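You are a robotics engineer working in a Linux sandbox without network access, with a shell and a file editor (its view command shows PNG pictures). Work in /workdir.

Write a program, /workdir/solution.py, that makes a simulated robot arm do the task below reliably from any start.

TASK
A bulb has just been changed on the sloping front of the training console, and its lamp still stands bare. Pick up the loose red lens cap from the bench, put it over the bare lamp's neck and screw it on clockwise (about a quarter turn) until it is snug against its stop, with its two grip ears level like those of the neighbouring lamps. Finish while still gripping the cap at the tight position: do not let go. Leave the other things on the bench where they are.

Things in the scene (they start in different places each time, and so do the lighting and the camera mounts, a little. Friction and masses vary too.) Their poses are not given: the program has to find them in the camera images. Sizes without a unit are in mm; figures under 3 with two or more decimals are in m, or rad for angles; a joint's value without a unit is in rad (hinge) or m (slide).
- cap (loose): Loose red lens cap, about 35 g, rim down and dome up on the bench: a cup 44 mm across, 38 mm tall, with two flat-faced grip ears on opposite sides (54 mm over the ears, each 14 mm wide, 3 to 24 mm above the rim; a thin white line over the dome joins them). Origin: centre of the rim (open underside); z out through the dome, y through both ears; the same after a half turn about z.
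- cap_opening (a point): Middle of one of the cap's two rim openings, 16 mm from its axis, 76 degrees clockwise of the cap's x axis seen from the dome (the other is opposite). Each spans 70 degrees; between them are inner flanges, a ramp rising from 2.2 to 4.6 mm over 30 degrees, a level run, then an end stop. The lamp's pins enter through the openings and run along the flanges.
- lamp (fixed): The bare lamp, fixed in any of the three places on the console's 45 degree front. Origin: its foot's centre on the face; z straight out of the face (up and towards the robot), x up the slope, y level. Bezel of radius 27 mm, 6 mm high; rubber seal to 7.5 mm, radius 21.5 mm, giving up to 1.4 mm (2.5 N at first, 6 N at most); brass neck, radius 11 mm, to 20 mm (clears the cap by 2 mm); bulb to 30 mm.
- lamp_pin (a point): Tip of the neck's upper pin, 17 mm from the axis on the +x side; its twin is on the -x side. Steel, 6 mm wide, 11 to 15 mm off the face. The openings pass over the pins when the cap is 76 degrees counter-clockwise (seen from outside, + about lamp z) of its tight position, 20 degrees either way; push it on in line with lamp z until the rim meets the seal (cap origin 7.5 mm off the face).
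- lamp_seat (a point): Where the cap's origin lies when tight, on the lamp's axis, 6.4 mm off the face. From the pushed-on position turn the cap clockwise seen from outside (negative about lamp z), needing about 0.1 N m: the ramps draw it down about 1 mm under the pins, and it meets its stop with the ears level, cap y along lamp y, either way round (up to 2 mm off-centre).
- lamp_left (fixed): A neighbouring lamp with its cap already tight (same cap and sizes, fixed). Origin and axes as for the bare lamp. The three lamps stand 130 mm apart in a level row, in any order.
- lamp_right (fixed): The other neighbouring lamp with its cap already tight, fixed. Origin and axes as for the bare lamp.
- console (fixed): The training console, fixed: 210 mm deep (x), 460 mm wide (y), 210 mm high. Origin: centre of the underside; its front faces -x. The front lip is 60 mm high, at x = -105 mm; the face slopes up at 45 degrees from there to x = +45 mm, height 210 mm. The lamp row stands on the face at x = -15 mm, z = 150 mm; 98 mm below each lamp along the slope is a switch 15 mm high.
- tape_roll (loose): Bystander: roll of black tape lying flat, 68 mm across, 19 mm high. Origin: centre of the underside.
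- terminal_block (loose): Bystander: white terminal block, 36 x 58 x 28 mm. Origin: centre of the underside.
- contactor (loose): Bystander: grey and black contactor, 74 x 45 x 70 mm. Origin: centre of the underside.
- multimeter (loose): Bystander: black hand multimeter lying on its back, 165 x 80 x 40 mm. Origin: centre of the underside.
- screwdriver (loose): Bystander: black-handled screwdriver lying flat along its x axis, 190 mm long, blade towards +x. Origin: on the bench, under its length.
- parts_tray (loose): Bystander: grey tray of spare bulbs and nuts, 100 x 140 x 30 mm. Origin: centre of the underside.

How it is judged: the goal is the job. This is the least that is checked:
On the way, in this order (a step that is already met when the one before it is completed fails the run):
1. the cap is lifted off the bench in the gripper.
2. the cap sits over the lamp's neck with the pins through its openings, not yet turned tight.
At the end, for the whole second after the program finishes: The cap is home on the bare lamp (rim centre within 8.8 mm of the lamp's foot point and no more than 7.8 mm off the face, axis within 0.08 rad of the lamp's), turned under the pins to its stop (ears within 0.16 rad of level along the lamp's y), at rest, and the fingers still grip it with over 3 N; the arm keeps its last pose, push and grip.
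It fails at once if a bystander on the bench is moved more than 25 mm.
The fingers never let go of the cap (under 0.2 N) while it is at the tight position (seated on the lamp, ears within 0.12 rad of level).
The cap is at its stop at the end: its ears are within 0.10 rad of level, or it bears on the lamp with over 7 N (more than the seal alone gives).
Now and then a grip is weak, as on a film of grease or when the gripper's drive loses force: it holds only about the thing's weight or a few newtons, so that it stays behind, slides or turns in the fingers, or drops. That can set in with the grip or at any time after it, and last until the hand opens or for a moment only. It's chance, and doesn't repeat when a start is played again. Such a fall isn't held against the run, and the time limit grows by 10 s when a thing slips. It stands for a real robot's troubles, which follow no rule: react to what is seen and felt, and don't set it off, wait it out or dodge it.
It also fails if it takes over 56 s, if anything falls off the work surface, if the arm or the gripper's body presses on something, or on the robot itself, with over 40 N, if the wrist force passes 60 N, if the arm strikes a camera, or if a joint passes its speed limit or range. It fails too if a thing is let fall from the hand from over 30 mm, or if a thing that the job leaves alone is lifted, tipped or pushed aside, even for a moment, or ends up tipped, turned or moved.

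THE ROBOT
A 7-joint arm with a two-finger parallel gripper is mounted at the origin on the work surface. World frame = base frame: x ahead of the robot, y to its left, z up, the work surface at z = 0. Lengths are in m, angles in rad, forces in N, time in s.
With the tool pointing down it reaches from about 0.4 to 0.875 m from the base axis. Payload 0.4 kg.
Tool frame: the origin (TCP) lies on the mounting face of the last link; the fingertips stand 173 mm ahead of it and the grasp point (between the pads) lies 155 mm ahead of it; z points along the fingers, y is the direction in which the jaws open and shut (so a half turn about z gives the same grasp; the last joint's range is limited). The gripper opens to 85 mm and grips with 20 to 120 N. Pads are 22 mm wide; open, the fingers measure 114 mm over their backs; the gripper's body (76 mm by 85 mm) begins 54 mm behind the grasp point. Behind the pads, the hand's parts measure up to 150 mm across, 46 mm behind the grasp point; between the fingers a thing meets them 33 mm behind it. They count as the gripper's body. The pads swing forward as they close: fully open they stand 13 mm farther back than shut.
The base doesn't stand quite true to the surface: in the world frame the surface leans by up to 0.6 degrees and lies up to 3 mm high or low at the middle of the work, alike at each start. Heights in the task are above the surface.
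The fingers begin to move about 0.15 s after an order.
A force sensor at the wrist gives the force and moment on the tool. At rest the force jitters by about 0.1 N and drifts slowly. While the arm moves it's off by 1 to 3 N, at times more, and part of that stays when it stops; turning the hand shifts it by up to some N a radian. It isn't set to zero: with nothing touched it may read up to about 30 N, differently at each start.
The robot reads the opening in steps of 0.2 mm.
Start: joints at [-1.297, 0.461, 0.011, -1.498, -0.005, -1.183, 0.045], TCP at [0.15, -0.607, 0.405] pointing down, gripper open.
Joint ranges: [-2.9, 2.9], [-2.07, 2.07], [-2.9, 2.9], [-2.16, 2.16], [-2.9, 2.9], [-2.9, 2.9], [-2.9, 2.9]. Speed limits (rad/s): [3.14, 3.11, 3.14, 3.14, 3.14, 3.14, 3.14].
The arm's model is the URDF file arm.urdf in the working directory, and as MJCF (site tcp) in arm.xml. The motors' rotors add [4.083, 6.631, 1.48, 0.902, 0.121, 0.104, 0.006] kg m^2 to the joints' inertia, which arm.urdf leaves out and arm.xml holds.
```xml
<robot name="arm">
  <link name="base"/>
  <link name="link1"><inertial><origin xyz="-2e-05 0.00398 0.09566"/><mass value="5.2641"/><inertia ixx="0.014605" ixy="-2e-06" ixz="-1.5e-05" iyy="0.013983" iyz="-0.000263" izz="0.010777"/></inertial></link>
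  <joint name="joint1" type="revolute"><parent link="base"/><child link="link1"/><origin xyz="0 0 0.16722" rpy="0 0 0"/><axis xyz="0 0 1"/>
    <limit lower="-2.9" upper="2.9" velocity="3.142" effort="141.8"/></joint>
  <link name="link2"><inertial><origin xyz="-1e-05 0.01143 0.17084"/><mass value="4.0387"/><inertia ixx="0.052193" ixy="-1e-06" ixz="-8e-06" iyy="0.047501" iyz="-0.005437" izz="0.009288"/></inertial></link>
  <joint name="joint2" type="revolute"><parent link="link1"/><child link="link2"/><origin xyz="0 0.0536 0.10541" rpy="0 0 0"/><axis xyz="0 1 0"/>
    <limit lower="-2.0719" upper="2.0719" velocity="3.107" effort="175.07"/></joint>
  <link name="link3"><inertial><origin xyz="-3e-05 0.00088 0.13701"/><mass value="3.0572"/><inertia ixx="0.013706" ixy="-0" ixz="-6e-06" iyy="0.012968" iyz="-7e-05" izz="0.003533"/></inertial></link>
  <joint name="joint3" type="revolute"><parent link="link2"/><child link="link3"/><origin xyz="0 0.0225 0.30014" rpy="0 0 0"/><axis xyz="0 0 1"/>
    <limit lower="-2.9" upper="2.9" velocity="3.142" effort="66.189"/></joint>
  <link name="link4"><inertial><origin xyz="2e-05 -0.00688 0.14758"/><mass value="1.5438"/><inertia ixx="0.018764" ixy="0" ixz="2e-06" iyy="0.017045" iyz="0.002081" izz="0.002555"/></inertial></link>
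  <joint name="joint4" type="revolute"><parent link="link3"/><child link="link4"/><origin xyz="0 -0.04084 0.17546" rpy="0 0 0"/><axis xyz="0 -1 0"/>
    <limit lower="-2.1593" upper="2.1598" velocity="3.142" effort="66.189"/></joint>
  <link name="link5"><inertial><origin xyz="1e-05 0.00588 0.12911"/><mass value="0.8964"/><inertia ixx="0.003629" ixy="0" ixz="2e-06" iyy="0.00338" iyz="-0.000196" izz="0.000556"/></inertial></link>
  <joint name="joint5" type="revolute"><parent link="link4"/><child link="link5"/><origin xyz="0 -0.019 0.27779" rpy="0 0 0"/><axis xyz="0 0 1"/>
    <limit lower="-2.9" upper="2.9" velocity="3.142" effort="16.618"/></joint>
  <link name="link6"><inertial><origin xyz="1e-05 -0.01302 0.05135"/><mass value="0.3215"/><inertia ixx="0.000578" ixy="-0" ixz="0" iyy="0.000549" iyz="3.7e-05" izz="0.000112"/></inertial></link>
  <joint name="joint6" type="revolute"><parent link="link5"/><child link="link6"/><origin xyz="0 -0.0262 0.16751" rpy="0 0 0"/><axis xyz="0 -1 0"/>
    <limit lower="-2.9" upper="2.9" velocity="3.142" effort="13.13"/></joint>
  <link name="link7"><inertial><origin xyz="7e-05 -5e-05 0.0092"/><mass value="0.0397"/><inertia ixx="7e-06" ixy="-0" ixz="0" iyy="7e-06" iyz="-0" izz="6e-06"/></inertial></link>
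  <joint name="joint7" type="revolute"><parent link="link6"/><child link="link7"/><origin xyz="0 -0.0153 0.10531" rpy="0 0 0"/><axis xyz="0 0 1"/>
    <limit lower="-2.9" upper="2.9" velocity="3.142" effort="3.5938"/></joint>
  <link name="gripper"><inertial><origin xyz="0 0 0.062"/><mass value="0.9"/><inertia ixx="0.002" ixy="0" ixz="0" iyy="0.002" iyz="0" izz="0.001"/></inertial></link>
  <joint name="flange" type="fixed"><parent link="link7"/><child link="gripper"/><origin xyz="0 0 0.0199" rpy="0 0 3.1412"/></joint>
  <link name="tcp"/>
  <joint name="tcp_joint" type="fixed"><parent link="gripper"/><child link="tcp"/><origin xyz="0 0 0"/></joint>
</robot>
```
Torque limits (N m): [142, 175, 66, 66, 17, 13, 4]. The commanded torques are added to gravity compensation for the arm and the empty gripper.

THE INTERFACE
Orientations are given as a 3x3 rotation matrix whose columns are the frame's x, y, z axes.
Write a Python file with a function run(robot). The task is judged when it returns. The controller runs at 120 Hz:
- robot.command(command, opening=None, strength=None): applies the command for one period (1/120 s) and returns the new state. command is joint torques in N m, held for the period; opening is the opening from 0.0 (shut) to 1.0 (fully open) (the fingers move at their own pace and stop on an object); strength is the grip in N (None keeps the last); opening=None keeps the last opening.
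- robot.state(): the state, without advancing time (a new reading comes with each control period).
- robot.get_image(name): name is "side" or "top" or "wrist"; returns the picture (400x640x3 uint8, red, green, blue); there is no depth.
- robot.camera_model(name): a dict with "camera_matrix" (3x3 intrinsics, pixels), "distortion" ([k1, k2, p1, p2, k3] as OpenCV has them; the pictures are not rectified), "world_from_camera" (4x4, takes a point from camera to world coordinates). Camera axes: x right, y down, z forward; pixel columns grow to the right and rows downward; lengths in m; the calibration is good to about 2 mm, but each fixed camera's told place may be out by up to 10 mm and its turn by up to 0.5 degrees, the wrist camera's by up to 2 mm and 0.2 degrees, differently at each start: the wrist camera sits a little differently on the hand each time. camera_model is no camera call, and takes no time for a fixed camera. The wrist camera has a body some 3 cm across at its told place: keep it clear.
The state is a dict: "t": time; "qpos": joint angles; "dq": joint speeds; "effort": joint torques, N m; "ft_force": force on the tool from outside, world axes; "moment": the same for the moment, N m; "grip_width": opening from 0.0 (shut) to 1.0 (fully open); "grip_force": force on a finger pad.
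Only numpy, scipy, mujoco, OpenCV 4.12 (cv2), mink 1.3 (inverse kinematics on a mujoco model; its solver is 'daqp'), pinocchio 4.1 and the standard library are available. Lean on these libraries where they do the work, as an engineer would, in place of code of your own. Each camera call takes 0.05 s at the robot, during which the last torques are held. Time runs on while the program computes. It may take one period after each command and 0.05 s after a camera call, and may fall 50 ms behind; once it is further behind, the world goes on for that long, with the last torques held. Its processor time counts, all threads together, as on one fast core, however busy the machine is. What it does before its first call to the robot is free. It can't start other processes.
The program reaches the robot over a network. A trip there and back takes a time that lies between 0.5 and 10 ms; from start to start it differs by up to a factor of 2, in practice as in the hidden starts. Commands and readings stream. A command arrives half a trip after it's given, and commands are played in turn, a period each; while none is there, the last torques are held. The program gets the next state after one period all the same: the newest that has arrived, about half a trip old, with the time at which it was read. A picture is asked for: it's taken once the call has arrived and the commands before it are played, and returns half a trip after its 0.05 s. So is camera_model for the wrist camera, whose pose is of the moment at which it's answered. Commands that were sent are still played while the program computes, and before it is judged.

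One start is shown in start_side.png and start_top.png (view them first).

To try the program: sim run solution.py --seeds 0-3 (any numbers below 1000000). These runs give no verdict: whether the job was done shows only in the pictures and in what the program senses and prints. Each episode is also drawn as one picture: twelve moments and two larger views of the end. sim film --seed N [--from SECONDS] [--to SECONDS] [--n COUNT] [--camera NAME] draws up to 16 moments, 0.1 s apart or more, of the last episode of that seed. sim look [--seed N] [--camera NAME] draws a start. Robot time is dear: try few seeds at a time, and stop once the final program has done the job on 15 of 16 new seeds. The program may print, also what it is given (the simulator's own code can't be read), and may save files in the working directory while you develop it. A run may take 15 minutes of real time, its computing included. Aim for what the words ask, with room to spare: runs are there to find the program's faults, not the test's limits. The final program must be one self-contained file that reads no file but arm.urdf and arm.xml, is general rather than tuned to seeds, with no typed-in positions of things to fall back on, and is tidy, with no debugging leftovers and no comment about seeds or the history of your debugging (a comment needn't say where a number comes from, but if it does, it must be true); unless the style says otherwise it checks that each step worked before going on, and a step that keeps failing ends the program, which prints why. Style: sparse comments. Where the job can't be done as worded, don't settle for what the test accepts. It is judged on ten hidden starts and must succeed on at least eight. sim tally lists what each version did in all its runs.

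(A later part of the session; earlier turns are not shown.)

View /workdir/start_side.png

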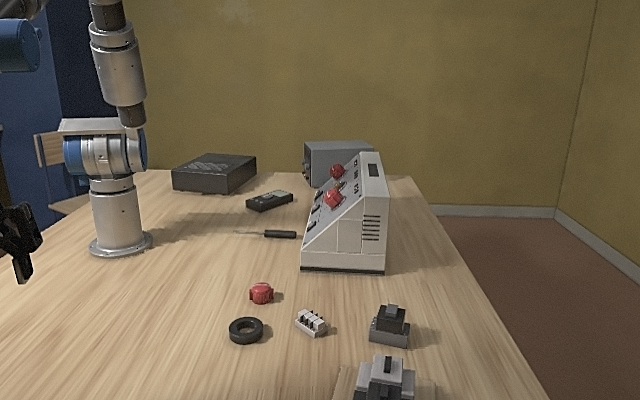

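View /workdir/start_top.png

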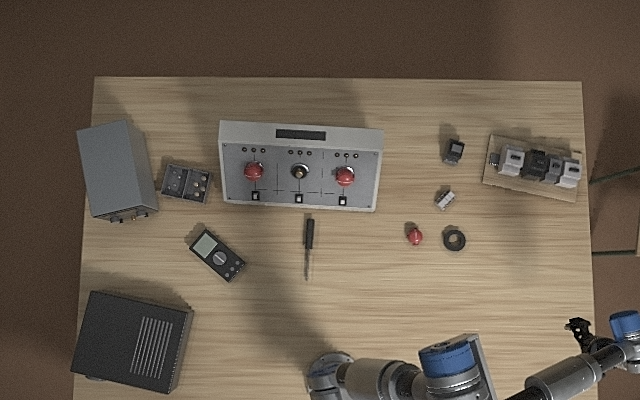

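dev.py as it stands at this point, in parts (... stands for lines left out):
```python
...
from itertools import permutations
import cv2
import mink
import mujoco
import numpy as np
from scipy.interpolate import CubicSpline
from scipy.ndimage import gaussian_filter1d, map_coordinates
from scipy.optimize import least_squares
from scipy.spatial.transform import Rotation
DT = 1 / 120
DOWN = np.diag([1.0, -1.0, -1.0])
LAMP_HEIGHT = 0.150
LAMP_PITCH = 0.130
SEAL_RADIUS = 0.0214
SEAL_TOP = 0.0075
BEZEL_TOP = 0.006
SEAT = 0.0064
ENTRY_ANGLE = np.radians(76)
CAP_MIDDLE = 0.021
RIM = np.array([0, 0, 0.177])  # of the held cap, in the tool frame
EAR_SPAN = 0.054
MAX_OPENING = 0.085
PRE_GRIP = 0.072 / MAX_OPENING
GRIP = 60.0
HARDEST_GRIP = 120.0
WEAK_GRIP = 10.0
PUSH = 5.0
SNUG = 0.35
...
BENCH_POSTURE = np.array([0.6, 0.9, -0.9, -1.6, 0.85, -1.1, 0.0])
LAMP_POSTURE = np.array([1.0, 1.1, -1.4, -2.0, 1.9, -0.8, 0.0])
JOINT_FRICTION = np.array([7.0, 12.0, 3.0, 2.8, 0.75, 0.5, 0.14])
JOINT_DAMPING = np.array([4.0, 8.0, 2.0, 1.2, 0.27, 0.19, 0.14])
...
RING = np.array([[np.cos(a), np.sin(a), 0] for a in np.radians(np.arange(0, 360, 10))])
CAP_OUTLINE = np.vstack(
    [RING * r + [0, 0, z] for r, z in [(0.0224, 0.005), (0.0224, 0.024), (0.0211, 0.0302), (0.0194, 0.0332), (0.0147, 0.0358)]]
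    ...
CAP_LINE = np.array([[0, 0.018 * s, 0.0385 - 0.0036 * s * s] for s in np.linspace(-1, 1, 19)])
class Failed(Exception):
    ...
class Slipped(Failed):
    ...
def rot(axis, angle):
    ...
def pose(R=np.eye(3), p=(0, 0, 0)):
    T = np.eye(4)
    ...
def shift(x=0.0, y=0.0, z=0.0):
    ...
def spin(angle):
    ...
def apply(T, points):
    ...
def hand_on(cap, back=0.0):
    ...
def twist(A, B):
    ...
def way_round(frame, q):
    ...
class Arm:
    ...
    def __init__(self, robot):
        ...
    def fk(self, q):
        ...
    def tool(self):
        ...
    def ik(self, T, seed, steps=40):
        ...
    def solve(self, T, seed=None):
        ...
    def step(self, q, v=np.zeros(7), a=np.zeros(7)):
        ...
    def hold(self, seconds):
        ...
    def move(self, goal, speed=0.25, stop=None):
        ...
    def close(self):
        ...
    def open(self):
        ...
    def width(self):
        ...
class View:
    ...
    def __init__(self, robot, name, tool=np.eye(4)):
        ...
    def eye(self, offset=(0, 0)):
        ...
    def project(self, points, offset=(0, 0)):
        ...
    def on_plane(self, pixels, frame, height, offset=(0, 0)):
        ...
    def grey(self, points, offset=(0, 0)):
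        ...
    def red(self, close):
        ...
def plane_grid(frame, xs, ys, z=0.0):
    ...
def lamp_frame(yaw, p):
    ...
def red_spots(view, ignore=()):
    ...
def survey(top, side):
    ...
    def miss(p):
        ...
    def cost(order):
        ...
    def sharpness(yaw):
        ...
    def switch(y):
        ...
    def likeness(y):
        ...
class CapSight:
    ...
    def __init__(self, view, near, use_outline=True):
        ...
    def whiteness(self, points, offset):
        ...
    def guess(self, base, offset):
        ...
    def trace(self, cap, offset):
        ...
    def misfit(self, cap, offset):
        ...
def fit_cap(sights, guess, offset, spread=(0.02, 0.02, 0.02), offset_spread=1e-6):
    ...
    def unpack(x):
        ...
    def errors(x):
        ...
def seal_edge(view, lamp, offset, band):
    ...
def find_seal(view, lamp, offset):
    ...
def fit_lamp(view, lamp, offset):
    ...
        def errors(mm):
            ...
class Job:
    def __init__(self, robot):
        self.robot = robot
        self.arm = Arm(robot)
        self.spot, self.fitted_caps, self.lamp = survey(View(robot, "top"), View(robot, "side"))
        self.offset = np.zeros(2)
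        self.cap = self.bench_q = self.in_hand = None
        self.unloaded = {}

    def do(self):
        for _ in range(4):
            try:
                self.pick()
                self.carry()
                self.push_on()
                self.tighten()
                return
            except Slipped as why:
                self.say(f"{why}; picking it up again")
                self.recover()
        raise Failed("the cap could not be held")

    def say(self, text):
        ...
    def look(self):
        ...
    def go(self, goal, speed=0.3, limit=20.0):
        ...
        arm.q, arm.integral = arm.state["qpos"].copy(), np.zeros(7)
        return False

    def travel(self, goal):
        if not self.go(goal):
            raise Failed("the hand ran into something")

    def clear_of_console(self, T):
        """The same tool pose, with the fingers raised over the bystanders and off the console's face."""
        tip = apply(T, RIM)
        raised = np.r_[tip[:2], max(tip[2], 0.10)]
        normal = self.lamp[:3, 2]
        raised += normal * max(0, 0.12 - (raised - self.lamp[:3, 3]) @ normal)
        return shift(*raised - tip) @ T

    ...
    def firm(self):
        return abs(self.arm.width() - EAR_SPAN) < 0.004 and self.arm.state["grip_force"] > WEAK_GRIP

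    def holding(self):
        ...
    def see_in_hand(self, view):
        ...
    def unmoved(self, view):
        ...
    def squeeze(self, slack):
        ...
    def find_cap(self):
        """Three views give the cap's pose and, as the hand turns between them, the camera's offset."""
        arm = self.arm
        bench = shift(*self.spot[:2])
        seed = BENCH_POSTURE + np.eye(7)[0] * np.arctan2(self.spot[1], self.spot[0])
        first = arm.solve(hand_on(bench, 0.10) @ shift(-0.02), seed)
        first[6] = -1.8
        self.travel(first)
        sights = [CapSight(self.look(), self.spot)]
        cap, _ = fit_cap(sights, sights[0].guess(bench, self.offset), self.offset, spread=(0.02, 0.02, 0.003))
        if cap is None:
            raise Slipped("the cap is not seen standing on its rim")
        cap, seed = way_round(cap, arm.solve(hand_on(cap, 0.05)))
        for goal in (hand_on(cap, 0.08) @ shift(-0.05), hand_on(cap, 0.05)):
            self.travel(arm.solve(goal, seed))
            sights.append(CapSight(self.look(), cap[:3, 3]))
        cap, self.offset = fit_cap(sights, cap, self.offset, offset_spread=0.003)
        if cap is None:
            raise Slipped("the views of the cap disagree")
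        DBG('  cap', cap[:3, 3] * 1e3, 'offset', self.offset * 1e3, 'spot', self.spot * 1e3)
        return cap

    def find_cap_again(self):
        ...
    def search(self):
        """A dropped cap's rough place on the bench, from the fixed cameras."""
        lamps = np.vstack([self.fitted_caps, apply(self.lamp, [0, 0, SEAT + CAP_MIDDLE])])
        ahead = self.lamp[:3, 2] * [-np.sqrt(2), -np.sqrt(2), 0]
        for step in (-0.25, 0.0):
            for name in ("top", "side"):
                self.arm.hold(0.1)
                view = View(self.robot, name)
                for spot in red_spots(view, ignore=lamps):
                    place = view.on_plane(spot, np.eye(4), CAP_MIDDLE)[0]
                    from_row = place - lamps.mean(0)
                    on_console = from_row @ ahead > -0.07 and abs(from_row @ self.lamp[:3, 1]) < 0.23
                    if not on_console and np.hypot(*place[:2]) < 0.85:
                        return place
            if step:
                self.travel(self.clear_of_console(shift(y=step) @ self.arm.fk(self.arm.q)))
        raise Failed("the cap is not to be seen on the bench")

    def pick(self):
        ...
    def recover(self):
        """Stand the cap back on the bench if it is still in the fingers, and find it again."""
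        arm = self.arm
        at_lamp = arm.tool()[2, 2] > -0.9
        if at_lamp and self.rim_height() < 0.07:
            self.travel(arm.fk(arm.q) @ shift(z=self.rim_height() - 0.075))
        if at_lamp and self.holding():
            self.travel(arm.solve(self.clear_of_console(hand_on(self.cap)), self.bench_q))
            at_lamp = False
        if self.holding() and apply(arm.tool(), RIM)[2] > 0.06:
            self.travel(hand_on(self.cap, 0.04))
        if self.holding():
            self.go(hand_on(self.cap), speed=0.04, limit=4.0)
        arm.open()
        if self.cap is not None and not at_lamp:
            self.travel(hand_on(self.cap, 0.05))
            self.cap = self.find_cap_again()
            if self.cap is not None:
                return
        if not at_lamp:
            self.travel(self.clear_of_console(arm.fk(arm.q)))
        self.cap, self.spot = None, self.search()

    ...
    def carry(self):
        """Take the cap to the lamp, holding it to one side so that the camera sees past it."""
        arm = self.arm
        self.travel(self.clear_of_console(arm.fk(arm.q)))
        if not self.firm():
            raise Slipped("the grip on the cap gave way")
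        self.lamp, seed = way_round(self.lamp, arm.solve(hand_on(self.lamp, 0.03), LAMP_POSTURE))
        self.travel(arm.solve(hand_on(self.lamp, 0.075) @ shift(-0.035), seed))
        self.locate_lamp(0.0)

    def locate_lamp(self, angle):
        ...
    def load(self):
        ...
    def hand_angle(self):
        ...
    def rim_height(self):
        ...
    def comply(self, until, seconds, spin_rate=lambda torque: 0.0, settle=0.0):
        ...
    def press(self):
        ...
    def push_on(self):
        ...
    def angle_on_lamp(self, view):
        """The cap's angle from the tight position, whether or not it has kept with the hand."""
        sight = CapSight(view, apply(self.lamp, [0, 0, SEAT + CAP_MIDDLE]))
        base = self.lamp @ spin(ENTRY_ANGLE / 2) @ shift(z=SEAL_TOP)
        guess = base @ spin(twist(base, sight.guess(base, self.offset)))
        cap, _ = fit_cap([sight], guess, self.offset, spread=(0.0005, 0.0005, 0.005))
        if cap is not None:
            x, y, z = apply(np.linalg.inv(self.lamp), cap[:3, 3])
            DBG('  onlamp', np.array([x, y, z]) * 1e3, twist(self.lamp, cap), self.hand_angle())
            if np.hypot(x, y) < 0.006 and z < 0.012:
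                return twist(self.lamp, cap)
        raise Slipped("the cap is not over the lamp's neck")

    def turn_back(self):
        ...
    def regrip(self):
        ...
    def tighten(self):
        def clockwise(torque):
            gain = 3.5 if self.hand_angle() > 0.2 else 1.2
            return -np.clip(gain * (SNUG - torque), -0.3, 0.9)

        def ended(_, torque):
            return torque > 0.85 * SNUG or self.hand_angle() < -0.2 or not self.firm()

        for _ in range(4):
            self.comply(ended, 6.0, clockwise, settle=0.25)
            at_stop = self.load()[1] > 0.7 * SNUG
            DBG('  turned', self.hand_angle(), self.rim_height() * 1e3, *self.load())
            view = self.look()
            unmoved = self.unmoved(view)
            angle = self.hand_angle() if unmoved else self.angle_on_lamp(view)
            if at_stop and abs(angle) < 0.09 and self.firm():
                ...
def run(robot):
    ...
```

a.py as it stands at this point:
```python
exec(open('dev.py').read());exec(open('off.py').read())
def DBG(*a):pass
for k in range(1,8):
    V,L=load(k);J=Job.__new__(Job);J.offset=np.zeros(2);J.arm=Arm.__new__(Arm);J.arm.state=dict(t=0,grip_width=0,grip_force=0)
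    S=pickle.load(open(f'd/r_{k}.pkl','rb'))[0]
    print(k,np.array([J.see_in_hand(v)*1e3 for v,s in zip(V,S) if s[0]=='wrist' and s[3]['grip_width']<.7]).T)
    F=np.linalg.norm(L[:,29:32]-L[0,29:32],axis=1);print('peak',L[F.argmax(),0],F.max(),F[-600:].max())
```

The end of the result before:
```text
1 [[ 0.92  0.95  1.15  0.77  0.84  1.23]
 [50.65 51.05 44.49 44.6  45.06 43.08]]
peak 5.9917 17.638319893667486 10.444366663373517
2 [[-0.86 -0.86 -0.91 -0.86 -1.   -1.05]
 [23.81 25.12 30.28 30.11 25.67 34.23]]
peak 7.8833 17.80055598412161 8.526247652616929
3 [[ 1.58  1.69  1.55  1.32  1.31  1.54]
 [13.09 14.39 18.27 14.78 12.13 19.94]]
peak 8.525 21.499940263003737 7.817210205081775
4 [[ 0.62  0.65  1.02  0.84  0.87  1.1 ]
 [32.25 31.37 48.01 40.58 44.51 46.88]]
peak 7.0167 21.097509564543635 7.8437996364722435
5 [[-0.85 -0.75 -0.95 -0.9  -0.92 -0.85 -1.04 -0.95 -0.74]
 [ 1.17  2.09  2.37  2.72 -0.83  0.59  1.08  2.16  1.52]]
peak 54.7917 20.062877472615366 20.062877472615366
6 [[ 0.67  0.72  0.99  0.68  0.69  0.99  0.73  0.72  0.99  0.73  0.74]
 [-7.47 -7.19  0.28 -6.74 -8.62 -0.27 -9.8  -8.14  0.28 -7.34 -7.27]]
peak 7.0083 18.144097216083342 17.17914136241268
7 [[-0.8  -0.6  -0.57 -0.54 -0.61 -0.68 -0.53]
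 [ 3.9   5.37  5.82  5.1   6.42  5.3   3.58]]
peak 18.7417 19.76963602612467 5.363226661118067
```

```bash
cd /workdir; python - <<'E'
s=open('dev.py').read()
def R(a,b):
    global s
    assert s.count(a)==1,(s.count(a),a); s=s.replace(a,b)
R('''        for step in (-0.25, 0.0):
''','''        for parked in (False, True):
            if parked:
                self.travel(self.park)
''')
R('''            if step:
                self.travel(self.clear_of_console(shift(y=step) @ self.arm.fk(self.arm.q)))
''','')
R('''        self.offset = np.zeros(2)
''','''        self.park = self.arm.q
        self.offset = np.zeros(2)
''')
R('''        self.travel(first)
''','''        if self.at_lamp():
            self.travel(arm.solve(self.clear_of_console(arm.fk(first)), first))
        self.travel(first)
''')
R("at_lamp = arm.tool()[2, 2] > -0.9","at_lamp = self.at_lamp()")
R('''    def clear_of_console(''','''    def at_lamp(self):
        return self.arm.tool()[2, 2] > -0.9

    def clear_of_console(''')
R('''        for _ in range(4):
            try:
                self.pick()''','''        for tries_left in (3, 2, 1, 0):
            try:
                self.pick()''')
R('''                self.say(f"{why}; picking it up again")
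                self.recover()
        raise Failed("the cap could not be held")
''','''                if not tries_left:
                    raise
                self.say(f"{why}; picking it up again")
                self.recover()
''')
open('dev.py','w').write(s)
E
cat > inj.py <<'E'

_cmd=Rec.command
ST=dict(n=0,weak=False,t0=None)
def command(s,c,opening=None,strength=None):
    import sys;f=sys._getframe(1);names=[];job=None
    while f:
        names.append(f.f_code.co_name)
        if isinstance(f.f_locals.get('self'),Job): job=f.f_locals['self']
        f=f.f_back
    t=s.last['t']
    if MODE=='drop':
        if 'carry' in names and ST['t0'] is None: ST['t0']=t
        if ST['t0'] and DROP<t-ST['t0']<DROP+.15: opening=.8
    if MODE=='weak':
        if ST['n']==0 and 'press' in names: ST['n']=1;ST['weak']=True
        if ST['n']==1 and 'tighten' in names and job.hand_angle()<.01: ST['n']=2;ST['weak']=True
        if opening>.5: ST['weak']=False
    x=dict(_cmd(s,c,opening,strength))
    if ST['weak']: x['grip_force']=2.
    return x
Rec.command=command
E
(cat dev.py rec.py hooks.py inj.py; echo "MODE='weak'") > tw.py; (cat dev.py rec.py hooks.py inj.py; echo "MODE='drop';DROP=2.2") > td.py
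sim run tw.py --seeds 11 | grep -v '  fit '; sim run td.py --seeds 12-13 | grep -v '  fit '
```

```text
seed 11: ran (30.12 s, 0.07 s of it while the program computed)
  peaks (forces smoothed over 0.04 s; joint_speed as a share of its limit): {'wrist_N': 23.78, 'joint_speed': 0.77}
  printed:
      cap [ 574.03 -333.75   -0.66] offset [1.42 0.41] spot [ 562.94 -334.6    21.  ]
      inhand 8.75 0.6302 -0.0061 0.0522 65.667
      inhand 9.47 0.738 -0.0055 0.0522 64.1706
      inhand 13.75 0.5478 -0.0041 0.0522 64.0403
       ring 0.7171 0.008 0.002
       lamp [ 525.83  320.55 -310.99] 1.0
      inhand 15.27 0.6086 -0.0023 0.0522 64.0279
       ring 0.6218 0.001 0.0
       lamp [ 526.57  320.73 -310.62] 1.0
      pushed 7.6271 [-0.26  0.48  3.94] 0.0218
      inhand 18.38 0.7472 -0.0008 0.0509 2.0
    18.4 s: the grip slipped at the lamp; gripping again
      onlamp [ 0.29 -2.89  2.65] 1.3219 1.324
      onlamp [-3.18 -2.58  5.15] 1.3087 1.3241
      inhand 20.75 -1.0166 -0.0085 0.0522 65.6279
      pushed 7.1727 [-0.74 -1.65  3.26] 0.008
      turned -0.0192 6.7505 [-0.79  0.8   3.58] 0.3449
      inhand 23.32 -0.8185 -0.0047 0.0509 2.0
    23.3 s: the grip slipped at the lamp; gripping again
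      onlamp [-3.85 -0.58  2.49] -0.0228 -0.0275
      onlamp [-2.99 -2.37  1.88] 0.4804 0.4807
      onlamp [-2.62 -1.78  4.39] 0.4783 0.4796
      inhand 26.77 -1.1351 0.0036 0.0522 65.352
      pushed 7.2982 [-1.1  -0.7   3.08] -0.0163
      turned -0.0285 6.5395 [-1.19  2.43  6.54] 0.3641
      inhand 28.66 -1.1697 0.0064 0.0522 66.5681
    the cap is tight
    saved 8
seed 11 drawn, picture: /workdir/pics/film_11_11.png
1 run
seed 12: ran (23.27 s, 0.07 s of it while the program computed)
  peaks (forces smoothed over 0.04 s; joint_speed as a share of its limit): {'wrist_N': 17.83, 'joint_speed': 0.77}
  printed:
      cap [ 443.2  -362.75   -0.32] offset [-0.89  1.44] spot [ 442.42 -352.58   21.  ]
      inhand 8.94 0.6202 -0.0116 0.0522 64.3805
      inhand 9.66 0.7168 -0.0101 0.0522 62.7188
    13.3 s: the cap moved or fell on the way; picking it up again
    18.2 s: the cap is not seen standing on its rim; picking it up again
    20.0 s: the cap is not seen standing on its rim; picking it up again
    stopped: the cap is not seen standing on its rim
    saved 10
seed 13: ran (18.07 s, 0.07 s of it while the program computed)
  peaks (forces smoothed over 0.04 s; joint_speed as a share of its limit): {'wrist_N': 16.88, 'joint_speed': 0.77}
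  printed:
      cap [ 560.09 -332.23    0.91] offset [-0.25 -0.58] spot [ 569.46 -326.92   21.  ]
      inhand 7.42 0.3253 0.0034 0.0522 64.9577
      inhand 8.14 0.211 -0.0007 0.0537 2.7567
    8.1 s: the cap did not come up firmly; picking it up again
      again [ 559.55 -331.96    0.91] -0.0088
      inhand 11.90 0.5471 0.0071 0.0522 64.8046
      inhand 12.62 0.5806 0.0067 0.0522 63.1844
    16.1 s: the cap moved or fell on the way; picking it up again
    stopped: the hand cannot reach [0.24 0.06 0.28]
    saved 9
seed 12 drawn, picture: /workdir/pics/film_13_12.png
seed 13 drawn, picture: /workdir/pics/film_13_13.png
2 run
```

View /workdir/pics/film_13_12.png

View /workdir/pics/film_13_13.png

```bash
cd /workdir; python -c "
import pickle,numpy as np
np.set_printoptions(precision=3,suppress=True)
S,L=pickle.load(open('d/r_9.pkl','rb'));print(L[(L[:,0]>7.3)&(L[:,0]<9.3)][::8][:,[0,35,36,37]])"
```

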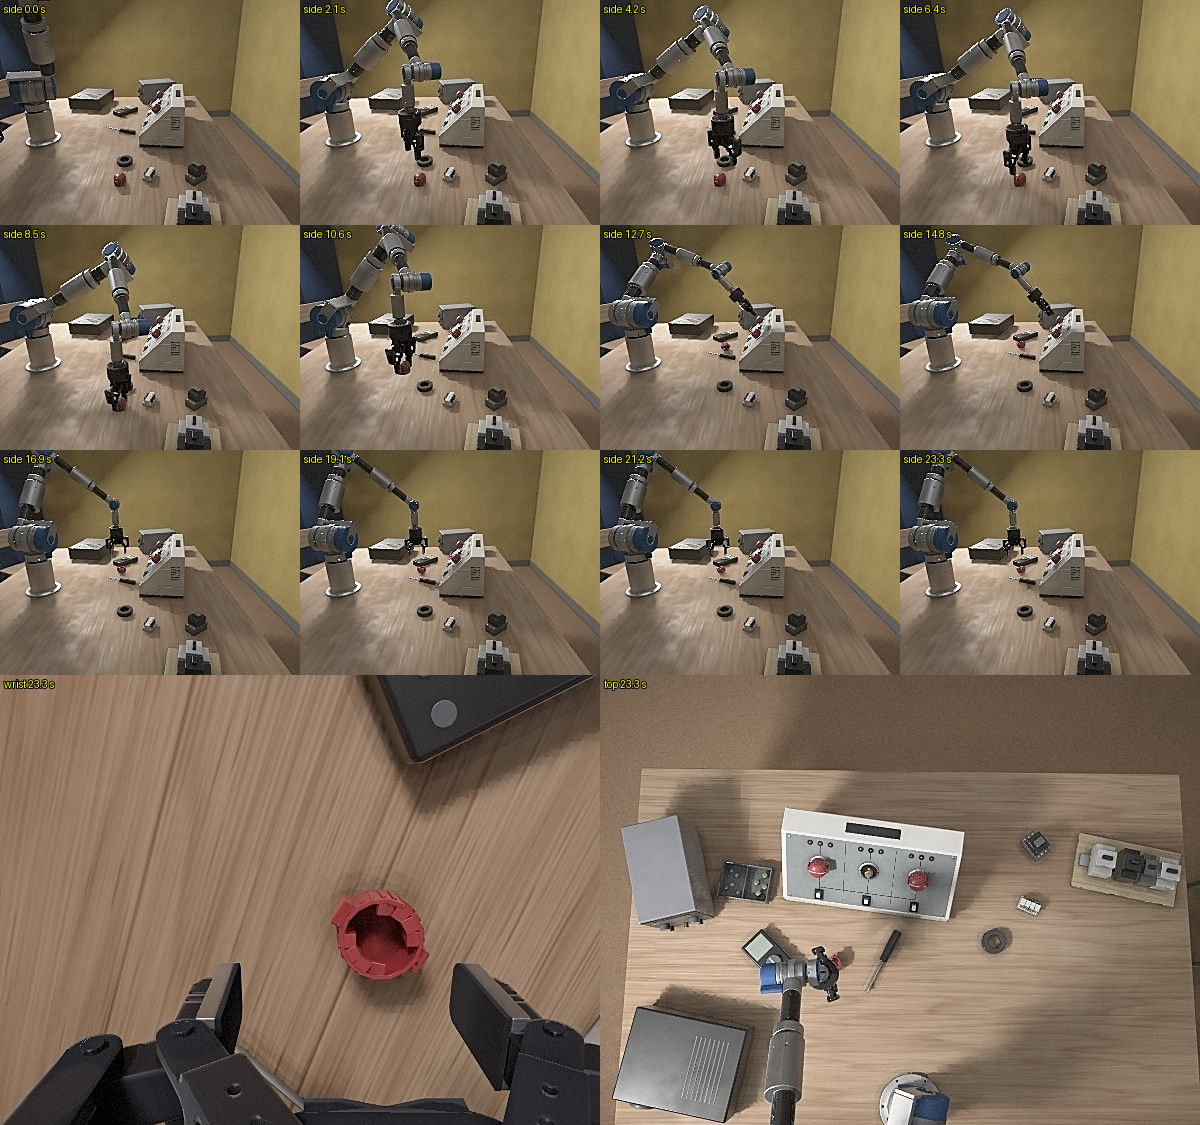

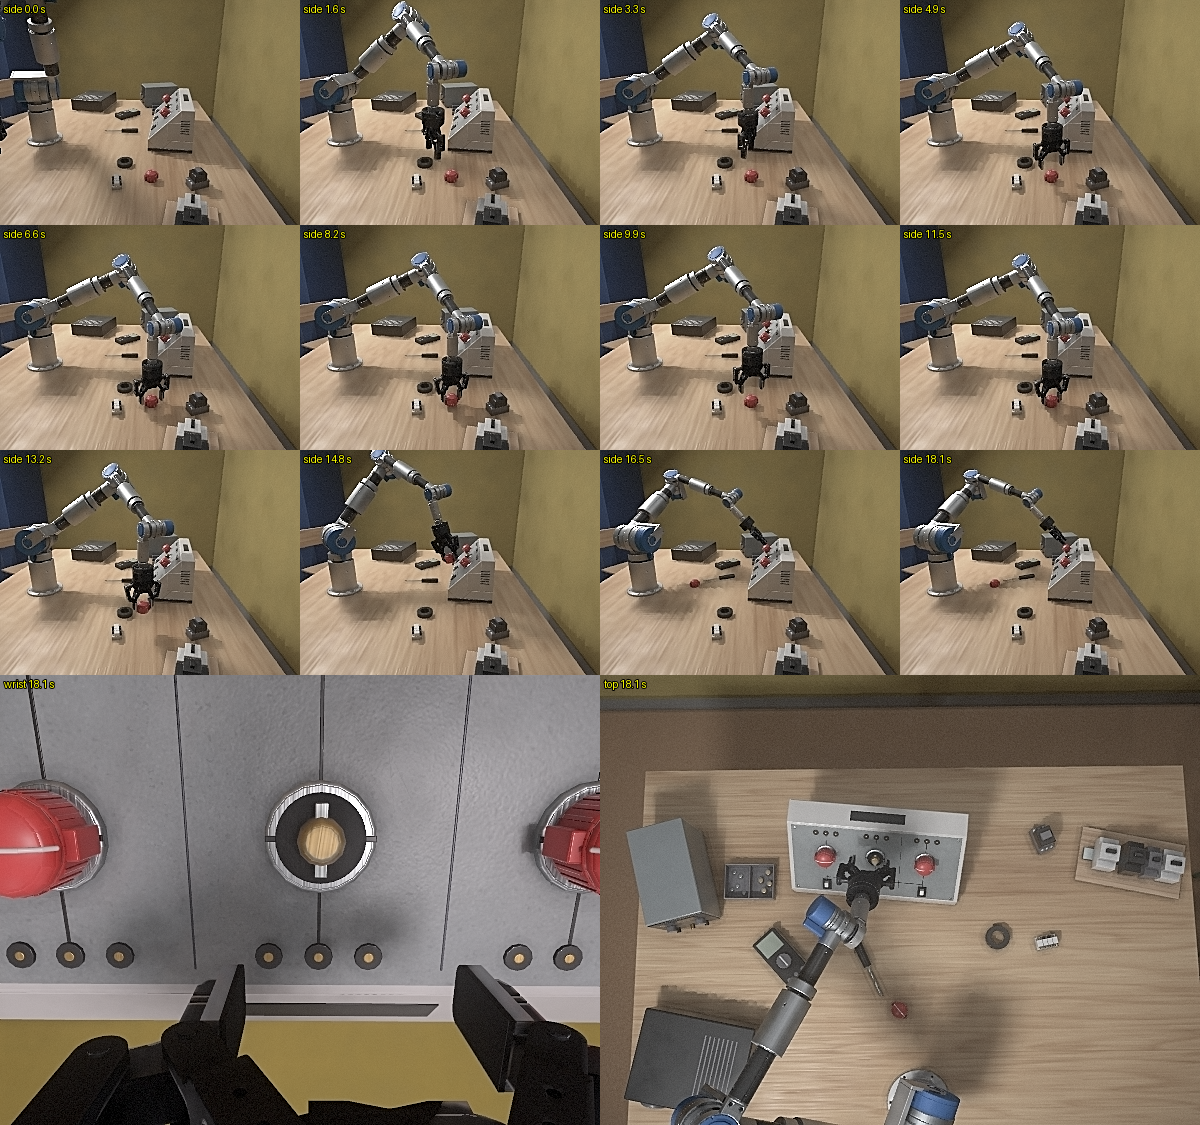

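```text
[[  7.308   0.614  64.812   0.   ]
 [  7.375   0.614  64.908   0.   ]
 [  7.5     0.614  65.009   0.   ]
 [  7.567   0.614  63.207   0.   ]
 [  7.633   0.614  63.192   0.   ]
 [  7.7     0.614  63.194   0.   ]
 [  7.767   0.614  63.195   0.   ]
 [  7.833   0.614  63.195   0.   ]
 [  7.9     0.614  63.196   0.   ]
 [  7.967   0.614  63.195   0.   ]
 [  8.033   0.624  31.231   0.   ]
 [  8.1     0.632   3.479   0.   ]
 [  8.225   0.617  34.452   0.   ]
 [  8.292   0.587 124.148   0.   ]
 [  8.358   0.587 124.149   0.   ]
 [  8.425   0.587 125.324   0.847]
 [  8.492   0.587 125.324   0.847]
 [  8.558   0.604  72.015   0.847]
 [  8.625   0.71    0.      0.847]
 [  8.692   0.821   0.      0.847]
 [  8.758   0.846   0.      0.847]
 [  8.825   0.846   0.      0.847]
 [  8.892   0.846   0.      0.847]
 [  8.958   0.846   0.      0.847]
 [  9.025   0.846   0.      0.847]
 [  9.092   0.846   0.      0.847]
 [  9.158   0.846   0.      0.847]
 [  9.225   0.846   0.      0.847]
 [  9.292   0.846   0.      0.847]]
```

```bash
cd /workdir; python - <<'E'
s=open('dev.py').read()
def R(a,b):
    global s
    assert s.count(a)==1,(s.count(a),a); s=s.replace(a,b)
R('''        return abs(self.arm.width() - EAR_SPAN) < 0.004 and self.arm.state["grip_force"] > WEAK_GRIP''',
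'''        """Whether the pads bear hard on the ears. Under load the opening reads up to 4 mm short."""
        return -0.006 < self.arm.width() - EAR_SPAN < 0.002 and self.arm.state["grip_force"] > WEAK_GRIP''')
R('''        if not self.firm():
            raise Slipped("the grip on''','''        if not (self.firm() and self.unmoved(self.look())):
            raise Slipped("the grip on''')
R("np.hypot(x, y) < 0.006 and z < 0.012","np.hypot(x, y) < 0.007 and z < 0.011")
open('dev.py','w').write(s)
E
for s in $(seq 100 129); do for c in top side; do p=$(sim look --seed $s --camera $c | awk '{print $2}'); mv $p d/l_${s}_$c.png; done; done
cat > a.py <<'E'
exec(open('dev.py').read());exec(open('off.py').read())
for k in range(8):
    S=pickle.load(open(f'd/r_{k}.pkl','rb'))[0];print(S[0][2]['world_from_camera'][:3,2:].T.ravel(),S[0][2]['camera_matrix'][0],S[1][2]['world_from_camera'][:3,2:].T.ravel())
I=[]
for s in range(100,130):
    t,d=[View(Fake((n,cv2.imread(f'd/l_{s}_{n}.png')[...,::-1].copy(),S[i][2])),n) for i,n in enumerate(('top','side'))]
    c,f,l=survey(t,d);st=cv2.connectedComponentsWithStats(t.red(3))[2][1:,4];ss=cv2.connectedComponentsWithStats(d.red(3))[2][1:,4]
    print(s,c[:2],l[:3,3],round(np.arctan2(-l[0,1],l[1,1]),2),np.sort(st)[::-1][:5],np.sort(ss)[::-1][:5])
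    im=t.image[...,::-1].copy()
    for p,col in((c,(0,255,0)),(l[:3,3],(255,255,0))):cv2.circle(im,tuple(t.project(p).astype(int)),15,col,2)
    I.append(im[100:270,180:500])
cv2.imwrite('m.png',np.vstack([np.hstack(I[i:i+5]) for i in range(0,30,5)]))
E
python a.py
```

View /workdir/m.png

```text
[ 0.14 -0.   -0.99  0.34  0.03  1.57] [509.4   0.  319.2] [-0.03  0.95 -0.31  0.57 -1.04  0.5 ]
[ 0.16  0.01 -0.99  0.31  0.05  1.58] [509.4   0.  319.2] [-0.01  0.94 -0.33  0.57 -1.03  0.5 ]
[ 0.12  0.   -0.99  0.35  0.03  1.59] [509.4   0.  319.2] [-0.03  0.94 -0.33  0.59 -1.03  0.52]
[ 0.15 -0.01 -0.99  0.33  0.05  1.57] [509.4   0.  319.2] [-0.    0.94 -0.34  0.55 -1.03  0.52]
[ 0.15  0.01 -0.99  0.32  0.05  1.58] [509.4   0.  319.2] [-0.    0.94 -0.33  0.56 -1.03  0.51]
[ 0.15  0.01 -0.99  0.31  0.04  1.59] [509.4   0.  319.2] [-0.04  0.94 -0.34  0.58 -1.05  0.53]
[ 0.14  0.01 -0.99  0.34  0.04  1.59] [509.4   0.  319.2] [-0.01  0.95 -0.32  0.56 -1.04  0.52]
[ 0.13 -0.   -0.99  0.34  0.05  1.58] [509.4   0.  319.2] [-0.01  0.95 -0.32  0.56 -1.05  0.5 ]
100 [ 0.57 -0.31] [0.65 0.23 0.15] -0.13 [166 166 101] [447 385]
101 [ 0.47 -0.25] [0.66 0.18 0.15] 0.05 [217 215 147] [402 322]
102 [ 0.43 -0.37] [0.6  0.23 0.15] -0.03 [162 156 100] [202 108   7]
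103 [ 0.46 -0.37] [0.61 0.19 0.15] 0.19 [223 206 159] [401 340]
104 [ 0.56 -0.32] [0.64 0.11 0.15] -0.13 [225 224 159] [464 196 125]
105 [ 0.42 -0.4 ] [0.63 0.24 0.15] 0.02 [224 221 187] [471 376]
106 [ 0.44 -0.4 ] [0.65 0.03 0.15] 0.04 [196 177 153] [389 190 119]
107 [ 0.43 -0.35] [0.64 0.09 0.15] 0.12 [191 189 133] [457 239 144]
108 [ 0.38 -0.38] [ 0.61 -0.05  0.15] -0.06 [228 221 171] [474 286]
109 [ 0.45 -0.21] [0.63 0.12 0.15] -0.07 [225 221 144] [298 187 119]
110 [ 0.42 -0.39] [ 0.64 -0.07  0.15] 0.03 [219 219 177] [491 324]
111 [ 0.43 -0.21] [0.58 0.18 0.15] 0.1 [207 200 138] [425 300]
112 [ 0.43 -0.39] [0.62 0.11 0.15] -0.18 [226 212 177] [507 178 130]
113 [ 0.54 -0.33] [0.59 0.03 0.15] 0.07 [190 190 141] [443 250 135]
114 [ 0.57 -0.34] [0.64 0.16 0.15] 0.09 [190 188 151] [367 355]
115 [ 0.46 -0.39] [ 0.67 -0.04  0.15] 0.18 [202 197 153] [223 217]
Traceback (most recent call last):
  File "/workdir/a.py", line 7, in <module>
    c,f,l=survey(t,d);st=cv2.connectedComponentsWithStats(t.red(3))[2][1:,4];ss=cv2.connectedComponentsWithStats(d.red(3))[2][1:,4]
          ~~~~~~^^^^^
  File "<string>", line 266, in survey
Failed: the top camera does not see three red caps
```

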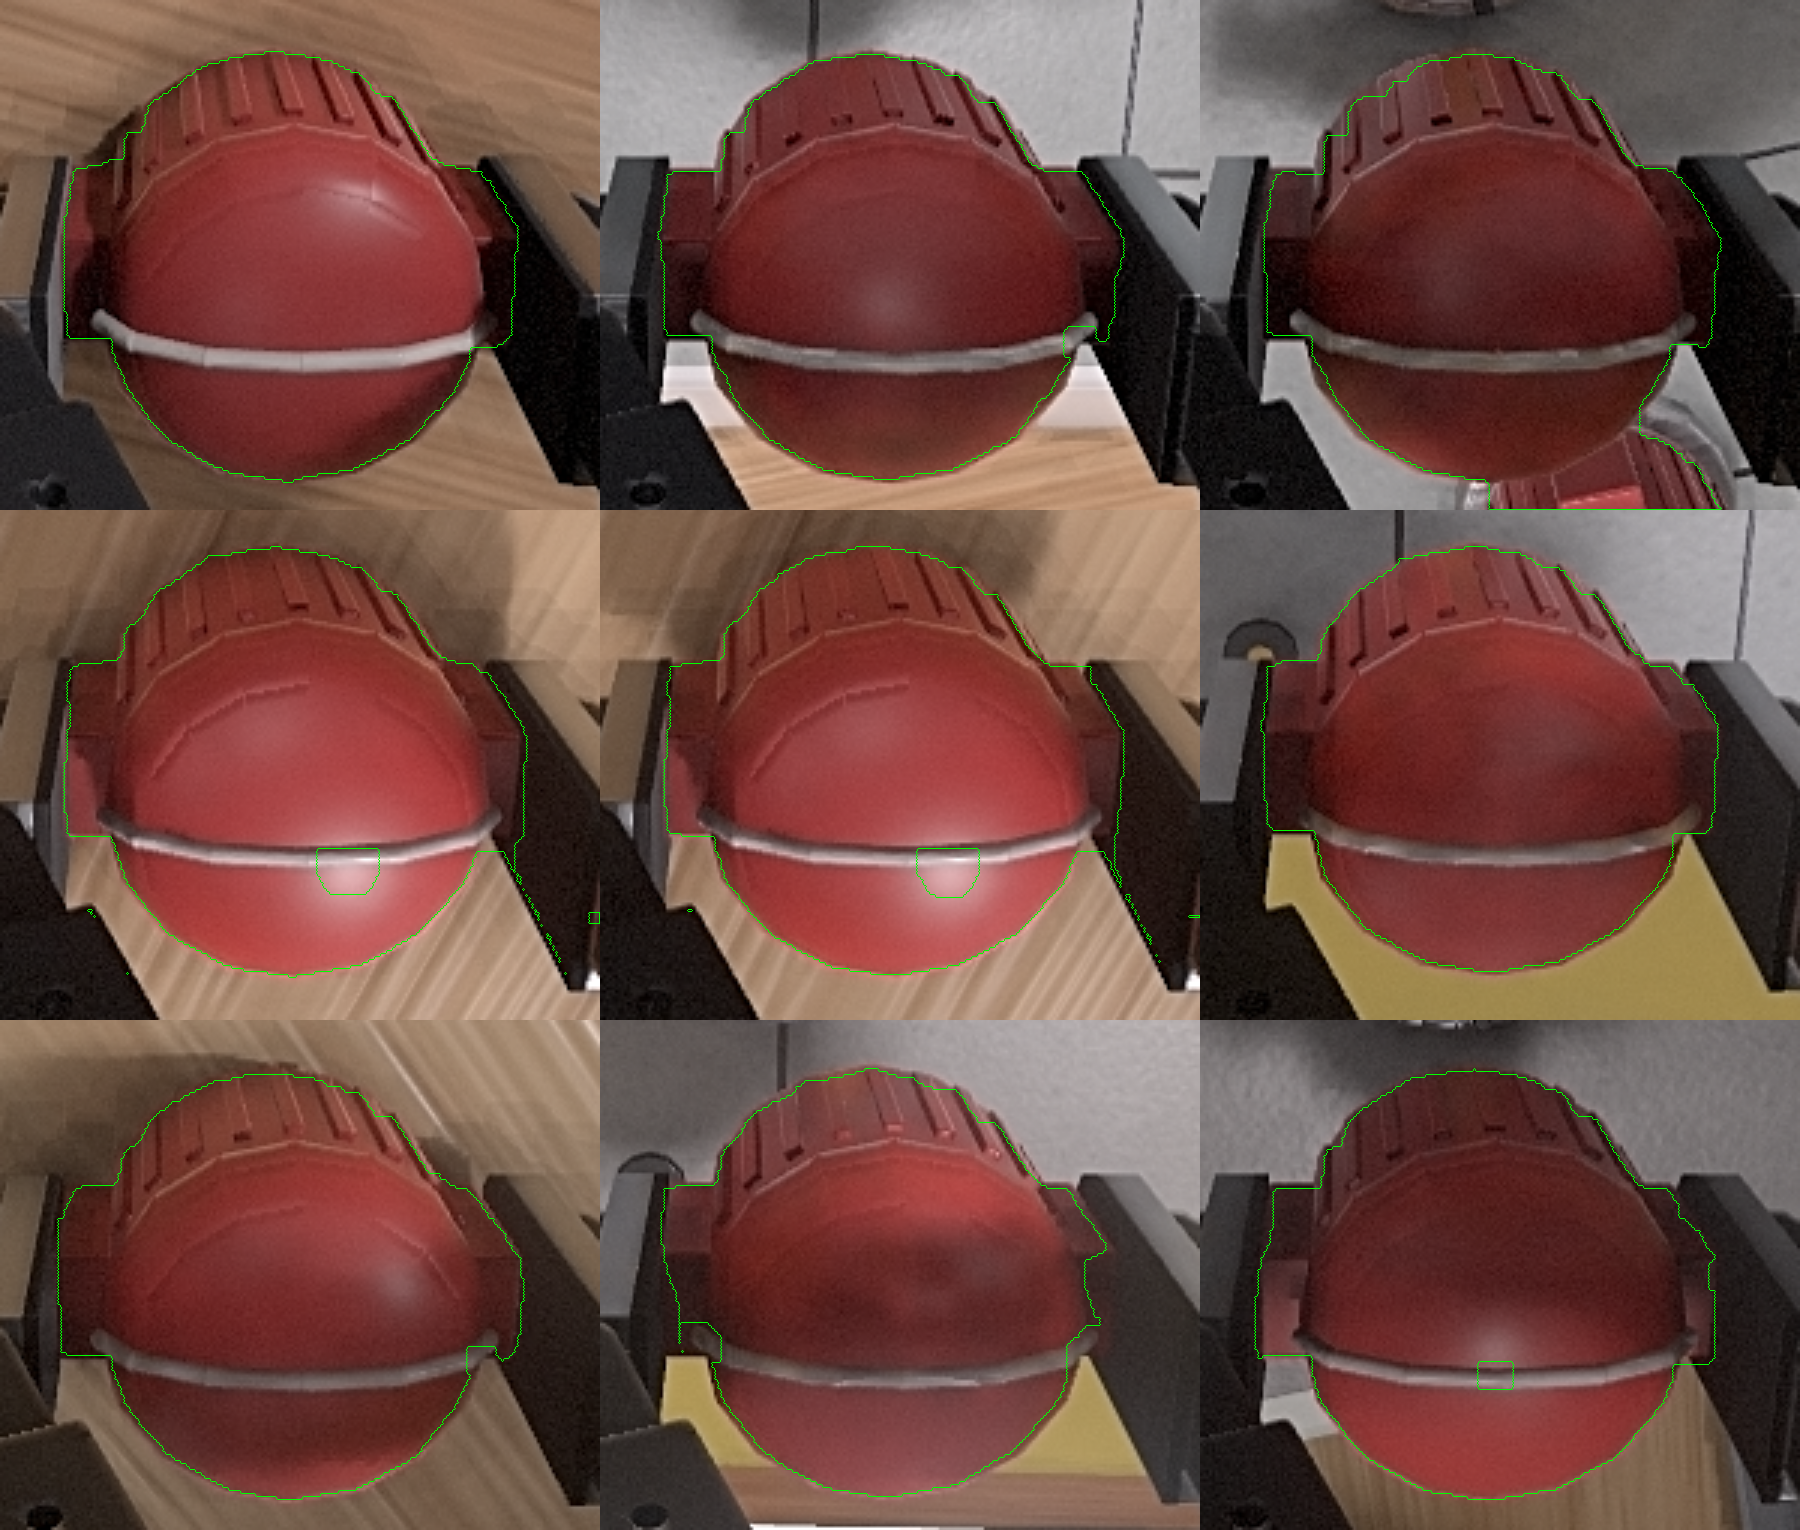

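```bash
cd /workdir; cat > b.py <<'E'
import cv2,numpy as np
np.set_printoptions(precision=2,suppress=True,linewidth=150)
for s in range(100,130):
  o=[]
  for n in ('top','side'):
    im=cv2.imread(f'd/l_{s}_{n}.png');b,g,r=cv2.split(cv2.blur(im.astype('f4'),(3,3)));x=(r-2*g+b)/(r+g+b+40)
    m=cv2.morphologyEx((x>.08).astype('uint8'),cv2.MORPH_CLOSE,np.ones((3,3)));N,l,st,_=cv2.connectedComponentsWithStats(m)
    k=1+np.argsort(-st[1:,4])[:4];o.append([(int(st[i,4]),round(float(np.percentile(x[l==i],75)),2)) for i in k]);o.append(np.percentile(x[cv2.dilate(m,np.ones((15,15)))==0],[50,99.9]))
  print(s,*o)
cv2.imwrite('m.png',np.vstack([np.hstack([cv2.imread(f'd/l_{s}_{n}.png') for n in('top','side')]) for s in (116,102)]))
E
python b.py
```

View /workdir/m.png

```text
100 [(237, 0.15), (237, 0.15), (173, 0.16)] [-0.01  0.05] [(508, 0.2), (475, 0.21)] [-0.01  0.05]
101 [(266, 0.18), (265, 0.19), (202, 0.17)] [0.   0.05] [(486, 0.19), (386, 0.2)] [-0.01  0.05]
102 [(229, 0.16), (226, 0.15), (163, 0.14)] [-0.    0.05] [(381, 0.12), (378, 0.14)] [-0.01  0.05]
103 [(279, 0.19), (264, 0.2), (196, 0.19)] [-0.01  0.04] [(511, 0.18), (496, 0.18)] [-0.01  0.06]
104 [(270, 0.19), (266, 0.19), (207, 0.17)] [-0.01  0.05] [(521, 0.19), (244, 0.19), (173, 0.2)] [-0.02  0.05]
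105 [(266, 0.2), (264, 0.2), (232, 0.19)] [0.01 0.04] [(531, 0.21), (437, 0.22)] [0.   0.05]
106 [(250, 0.19), (243, 0.18), (192, 0.17)] [0.   0.04] [(493, 0.17), (245, 0.17), (159, 0.19)] [-0.01  0.04]
107 [(249, 0.18), (247, 0.18), (189, 0.16)] [0.   0.04] [(522, 0.2), (294, 0.19), (184, 0.19), (6, 0.09)] [0.   0.06]
108 [(271, 0.2), (269, 0.2), (211, 0.19)] [-0.01  0.05] [(550, 0.19), (369, 0.19)] [-0.01  0.05]
109 [(267, 0.2), (266, 0.19), (194, 0.18)] [0.01 0.05] [(353, 0.19), (237, 0.19), (169, 0.18)] [-0.01  0.05]
110 [(270, 0.19), (267, 0.19), (218, 0.19), (10, 0.09)] [0.   0.05] [(555, 0.21), (397, 0.21)] [-0.01  0.05]
111 [(253, 0.2), (249, 0.2), (178, 0.18)] [-0.    0.04] [(520, 0.19), (356, 0.2)] [-0.01  0.05]
112 [(271, 0.2), (258, 0.19), (228, 0.19)] [0.01 0.04] [(575, 0.2), (228, 0.2), (180, 0.2)] [0.   0.05]
113 [(246, 0.17), (244, 0.18), (187, 0.16)] [-0.01  0.05] [(514, 0.21), (295, 0.2), (196, 0.19)] [-0.01  0.05]
114 [(260, 0.18), (248, 0.19), (199, 0.17)] [-0.01  0.04] [(457, 0.16), (453, 0.17)] [-0.02  0.04]
115 [(249, 0.18), (249, 0.19), (199, 0.17)] [-0.01  0.04] [(480, 0.14), (352, 0.15)] [-0.02  0.05]
116 [(256, 0.16), (254, 0.16), (161, 0.12)] [0.   0.05] [(502, 0.19), (241, 0.19), (152, 0.18)] [-0.01  0.05]
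117 [(245, 0.18), (239, 0.18), (198, 0.16)] [-0.    0.04] [(442, 0.15), (400, 0.14)] [-0.01  0.06]
118 [(260, 0.2), (258, 0.2), (202, 0.18)] [-0.    0.04] [(396, 0.2), (239, 0.2), (180, 0.19)] [-0.02  0.05]
119 [(289, 0.2), (281, 0.2), (207, 0.18)] [-0.01  0.04] [(520, 0.22), (283, 0.22), (165, 0.21)] [-0.01  0.05]
120 [(263, 0.2), (258, 0.19), (199, 0.18)] [0.   0.05] [(462, 0.2), (283, 0.16), (175, 0.15)] [-0.01  0.05]
121 [(236, 0.17), (228, 0.16), (180, 0.15)] [0.   0.04] [(536, 0.2), (381, 0.21)] [-0.    0.05]
122 [(234, 0.16), (232, 0.16), (180, 0.15)] [0.   0.05] [(366, 0.2), (253, 0.2), (187, 0.2)] [-0.01  0.06]
123 [(286, 0.25), (283, 0.25), (222, 0.21)] [0.   0.05] [(422, 0.25), (409, 0.27)] [-0.01  0.05]
124 [(257, 0.19), (249, 0.19), (197, 0.16)] [-0.    0.04] [(491, 0.19), (343, 0.17)] [-0.01  0.05]
125 [(207, 0.14), (205, 0.15), (166, 0.14)] [-0.    0.05] [(472, 0.18), (240, 0.19), (176, 0.18)] [-0.01  0.05]
126 [(266, 0.2), (260, 0.19), (196, 0.19)] [-0.    0.05] [(514, 0.19), (390, 0.19)] [-0.01  0.04]
127 [(269, 0.18), (267, 0.18), (214, 0.17)] [0.01 0.05] [(454, 0.21), (256, 0.19), (162, 0.19)] [-0.    0.05]
128 [(270, 0.21), (250, 0.2), (203, 0.17)] [-0.    0.05] [(482, 0.2), (370, 0.2)] [-0.01  0.06]
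129 [(262, 0.19), (235, 0.18), (195, 0.17)] [-0.01  0.05] [(461, 0.15), (357, 0.14)] [-0.02  0.04]
```

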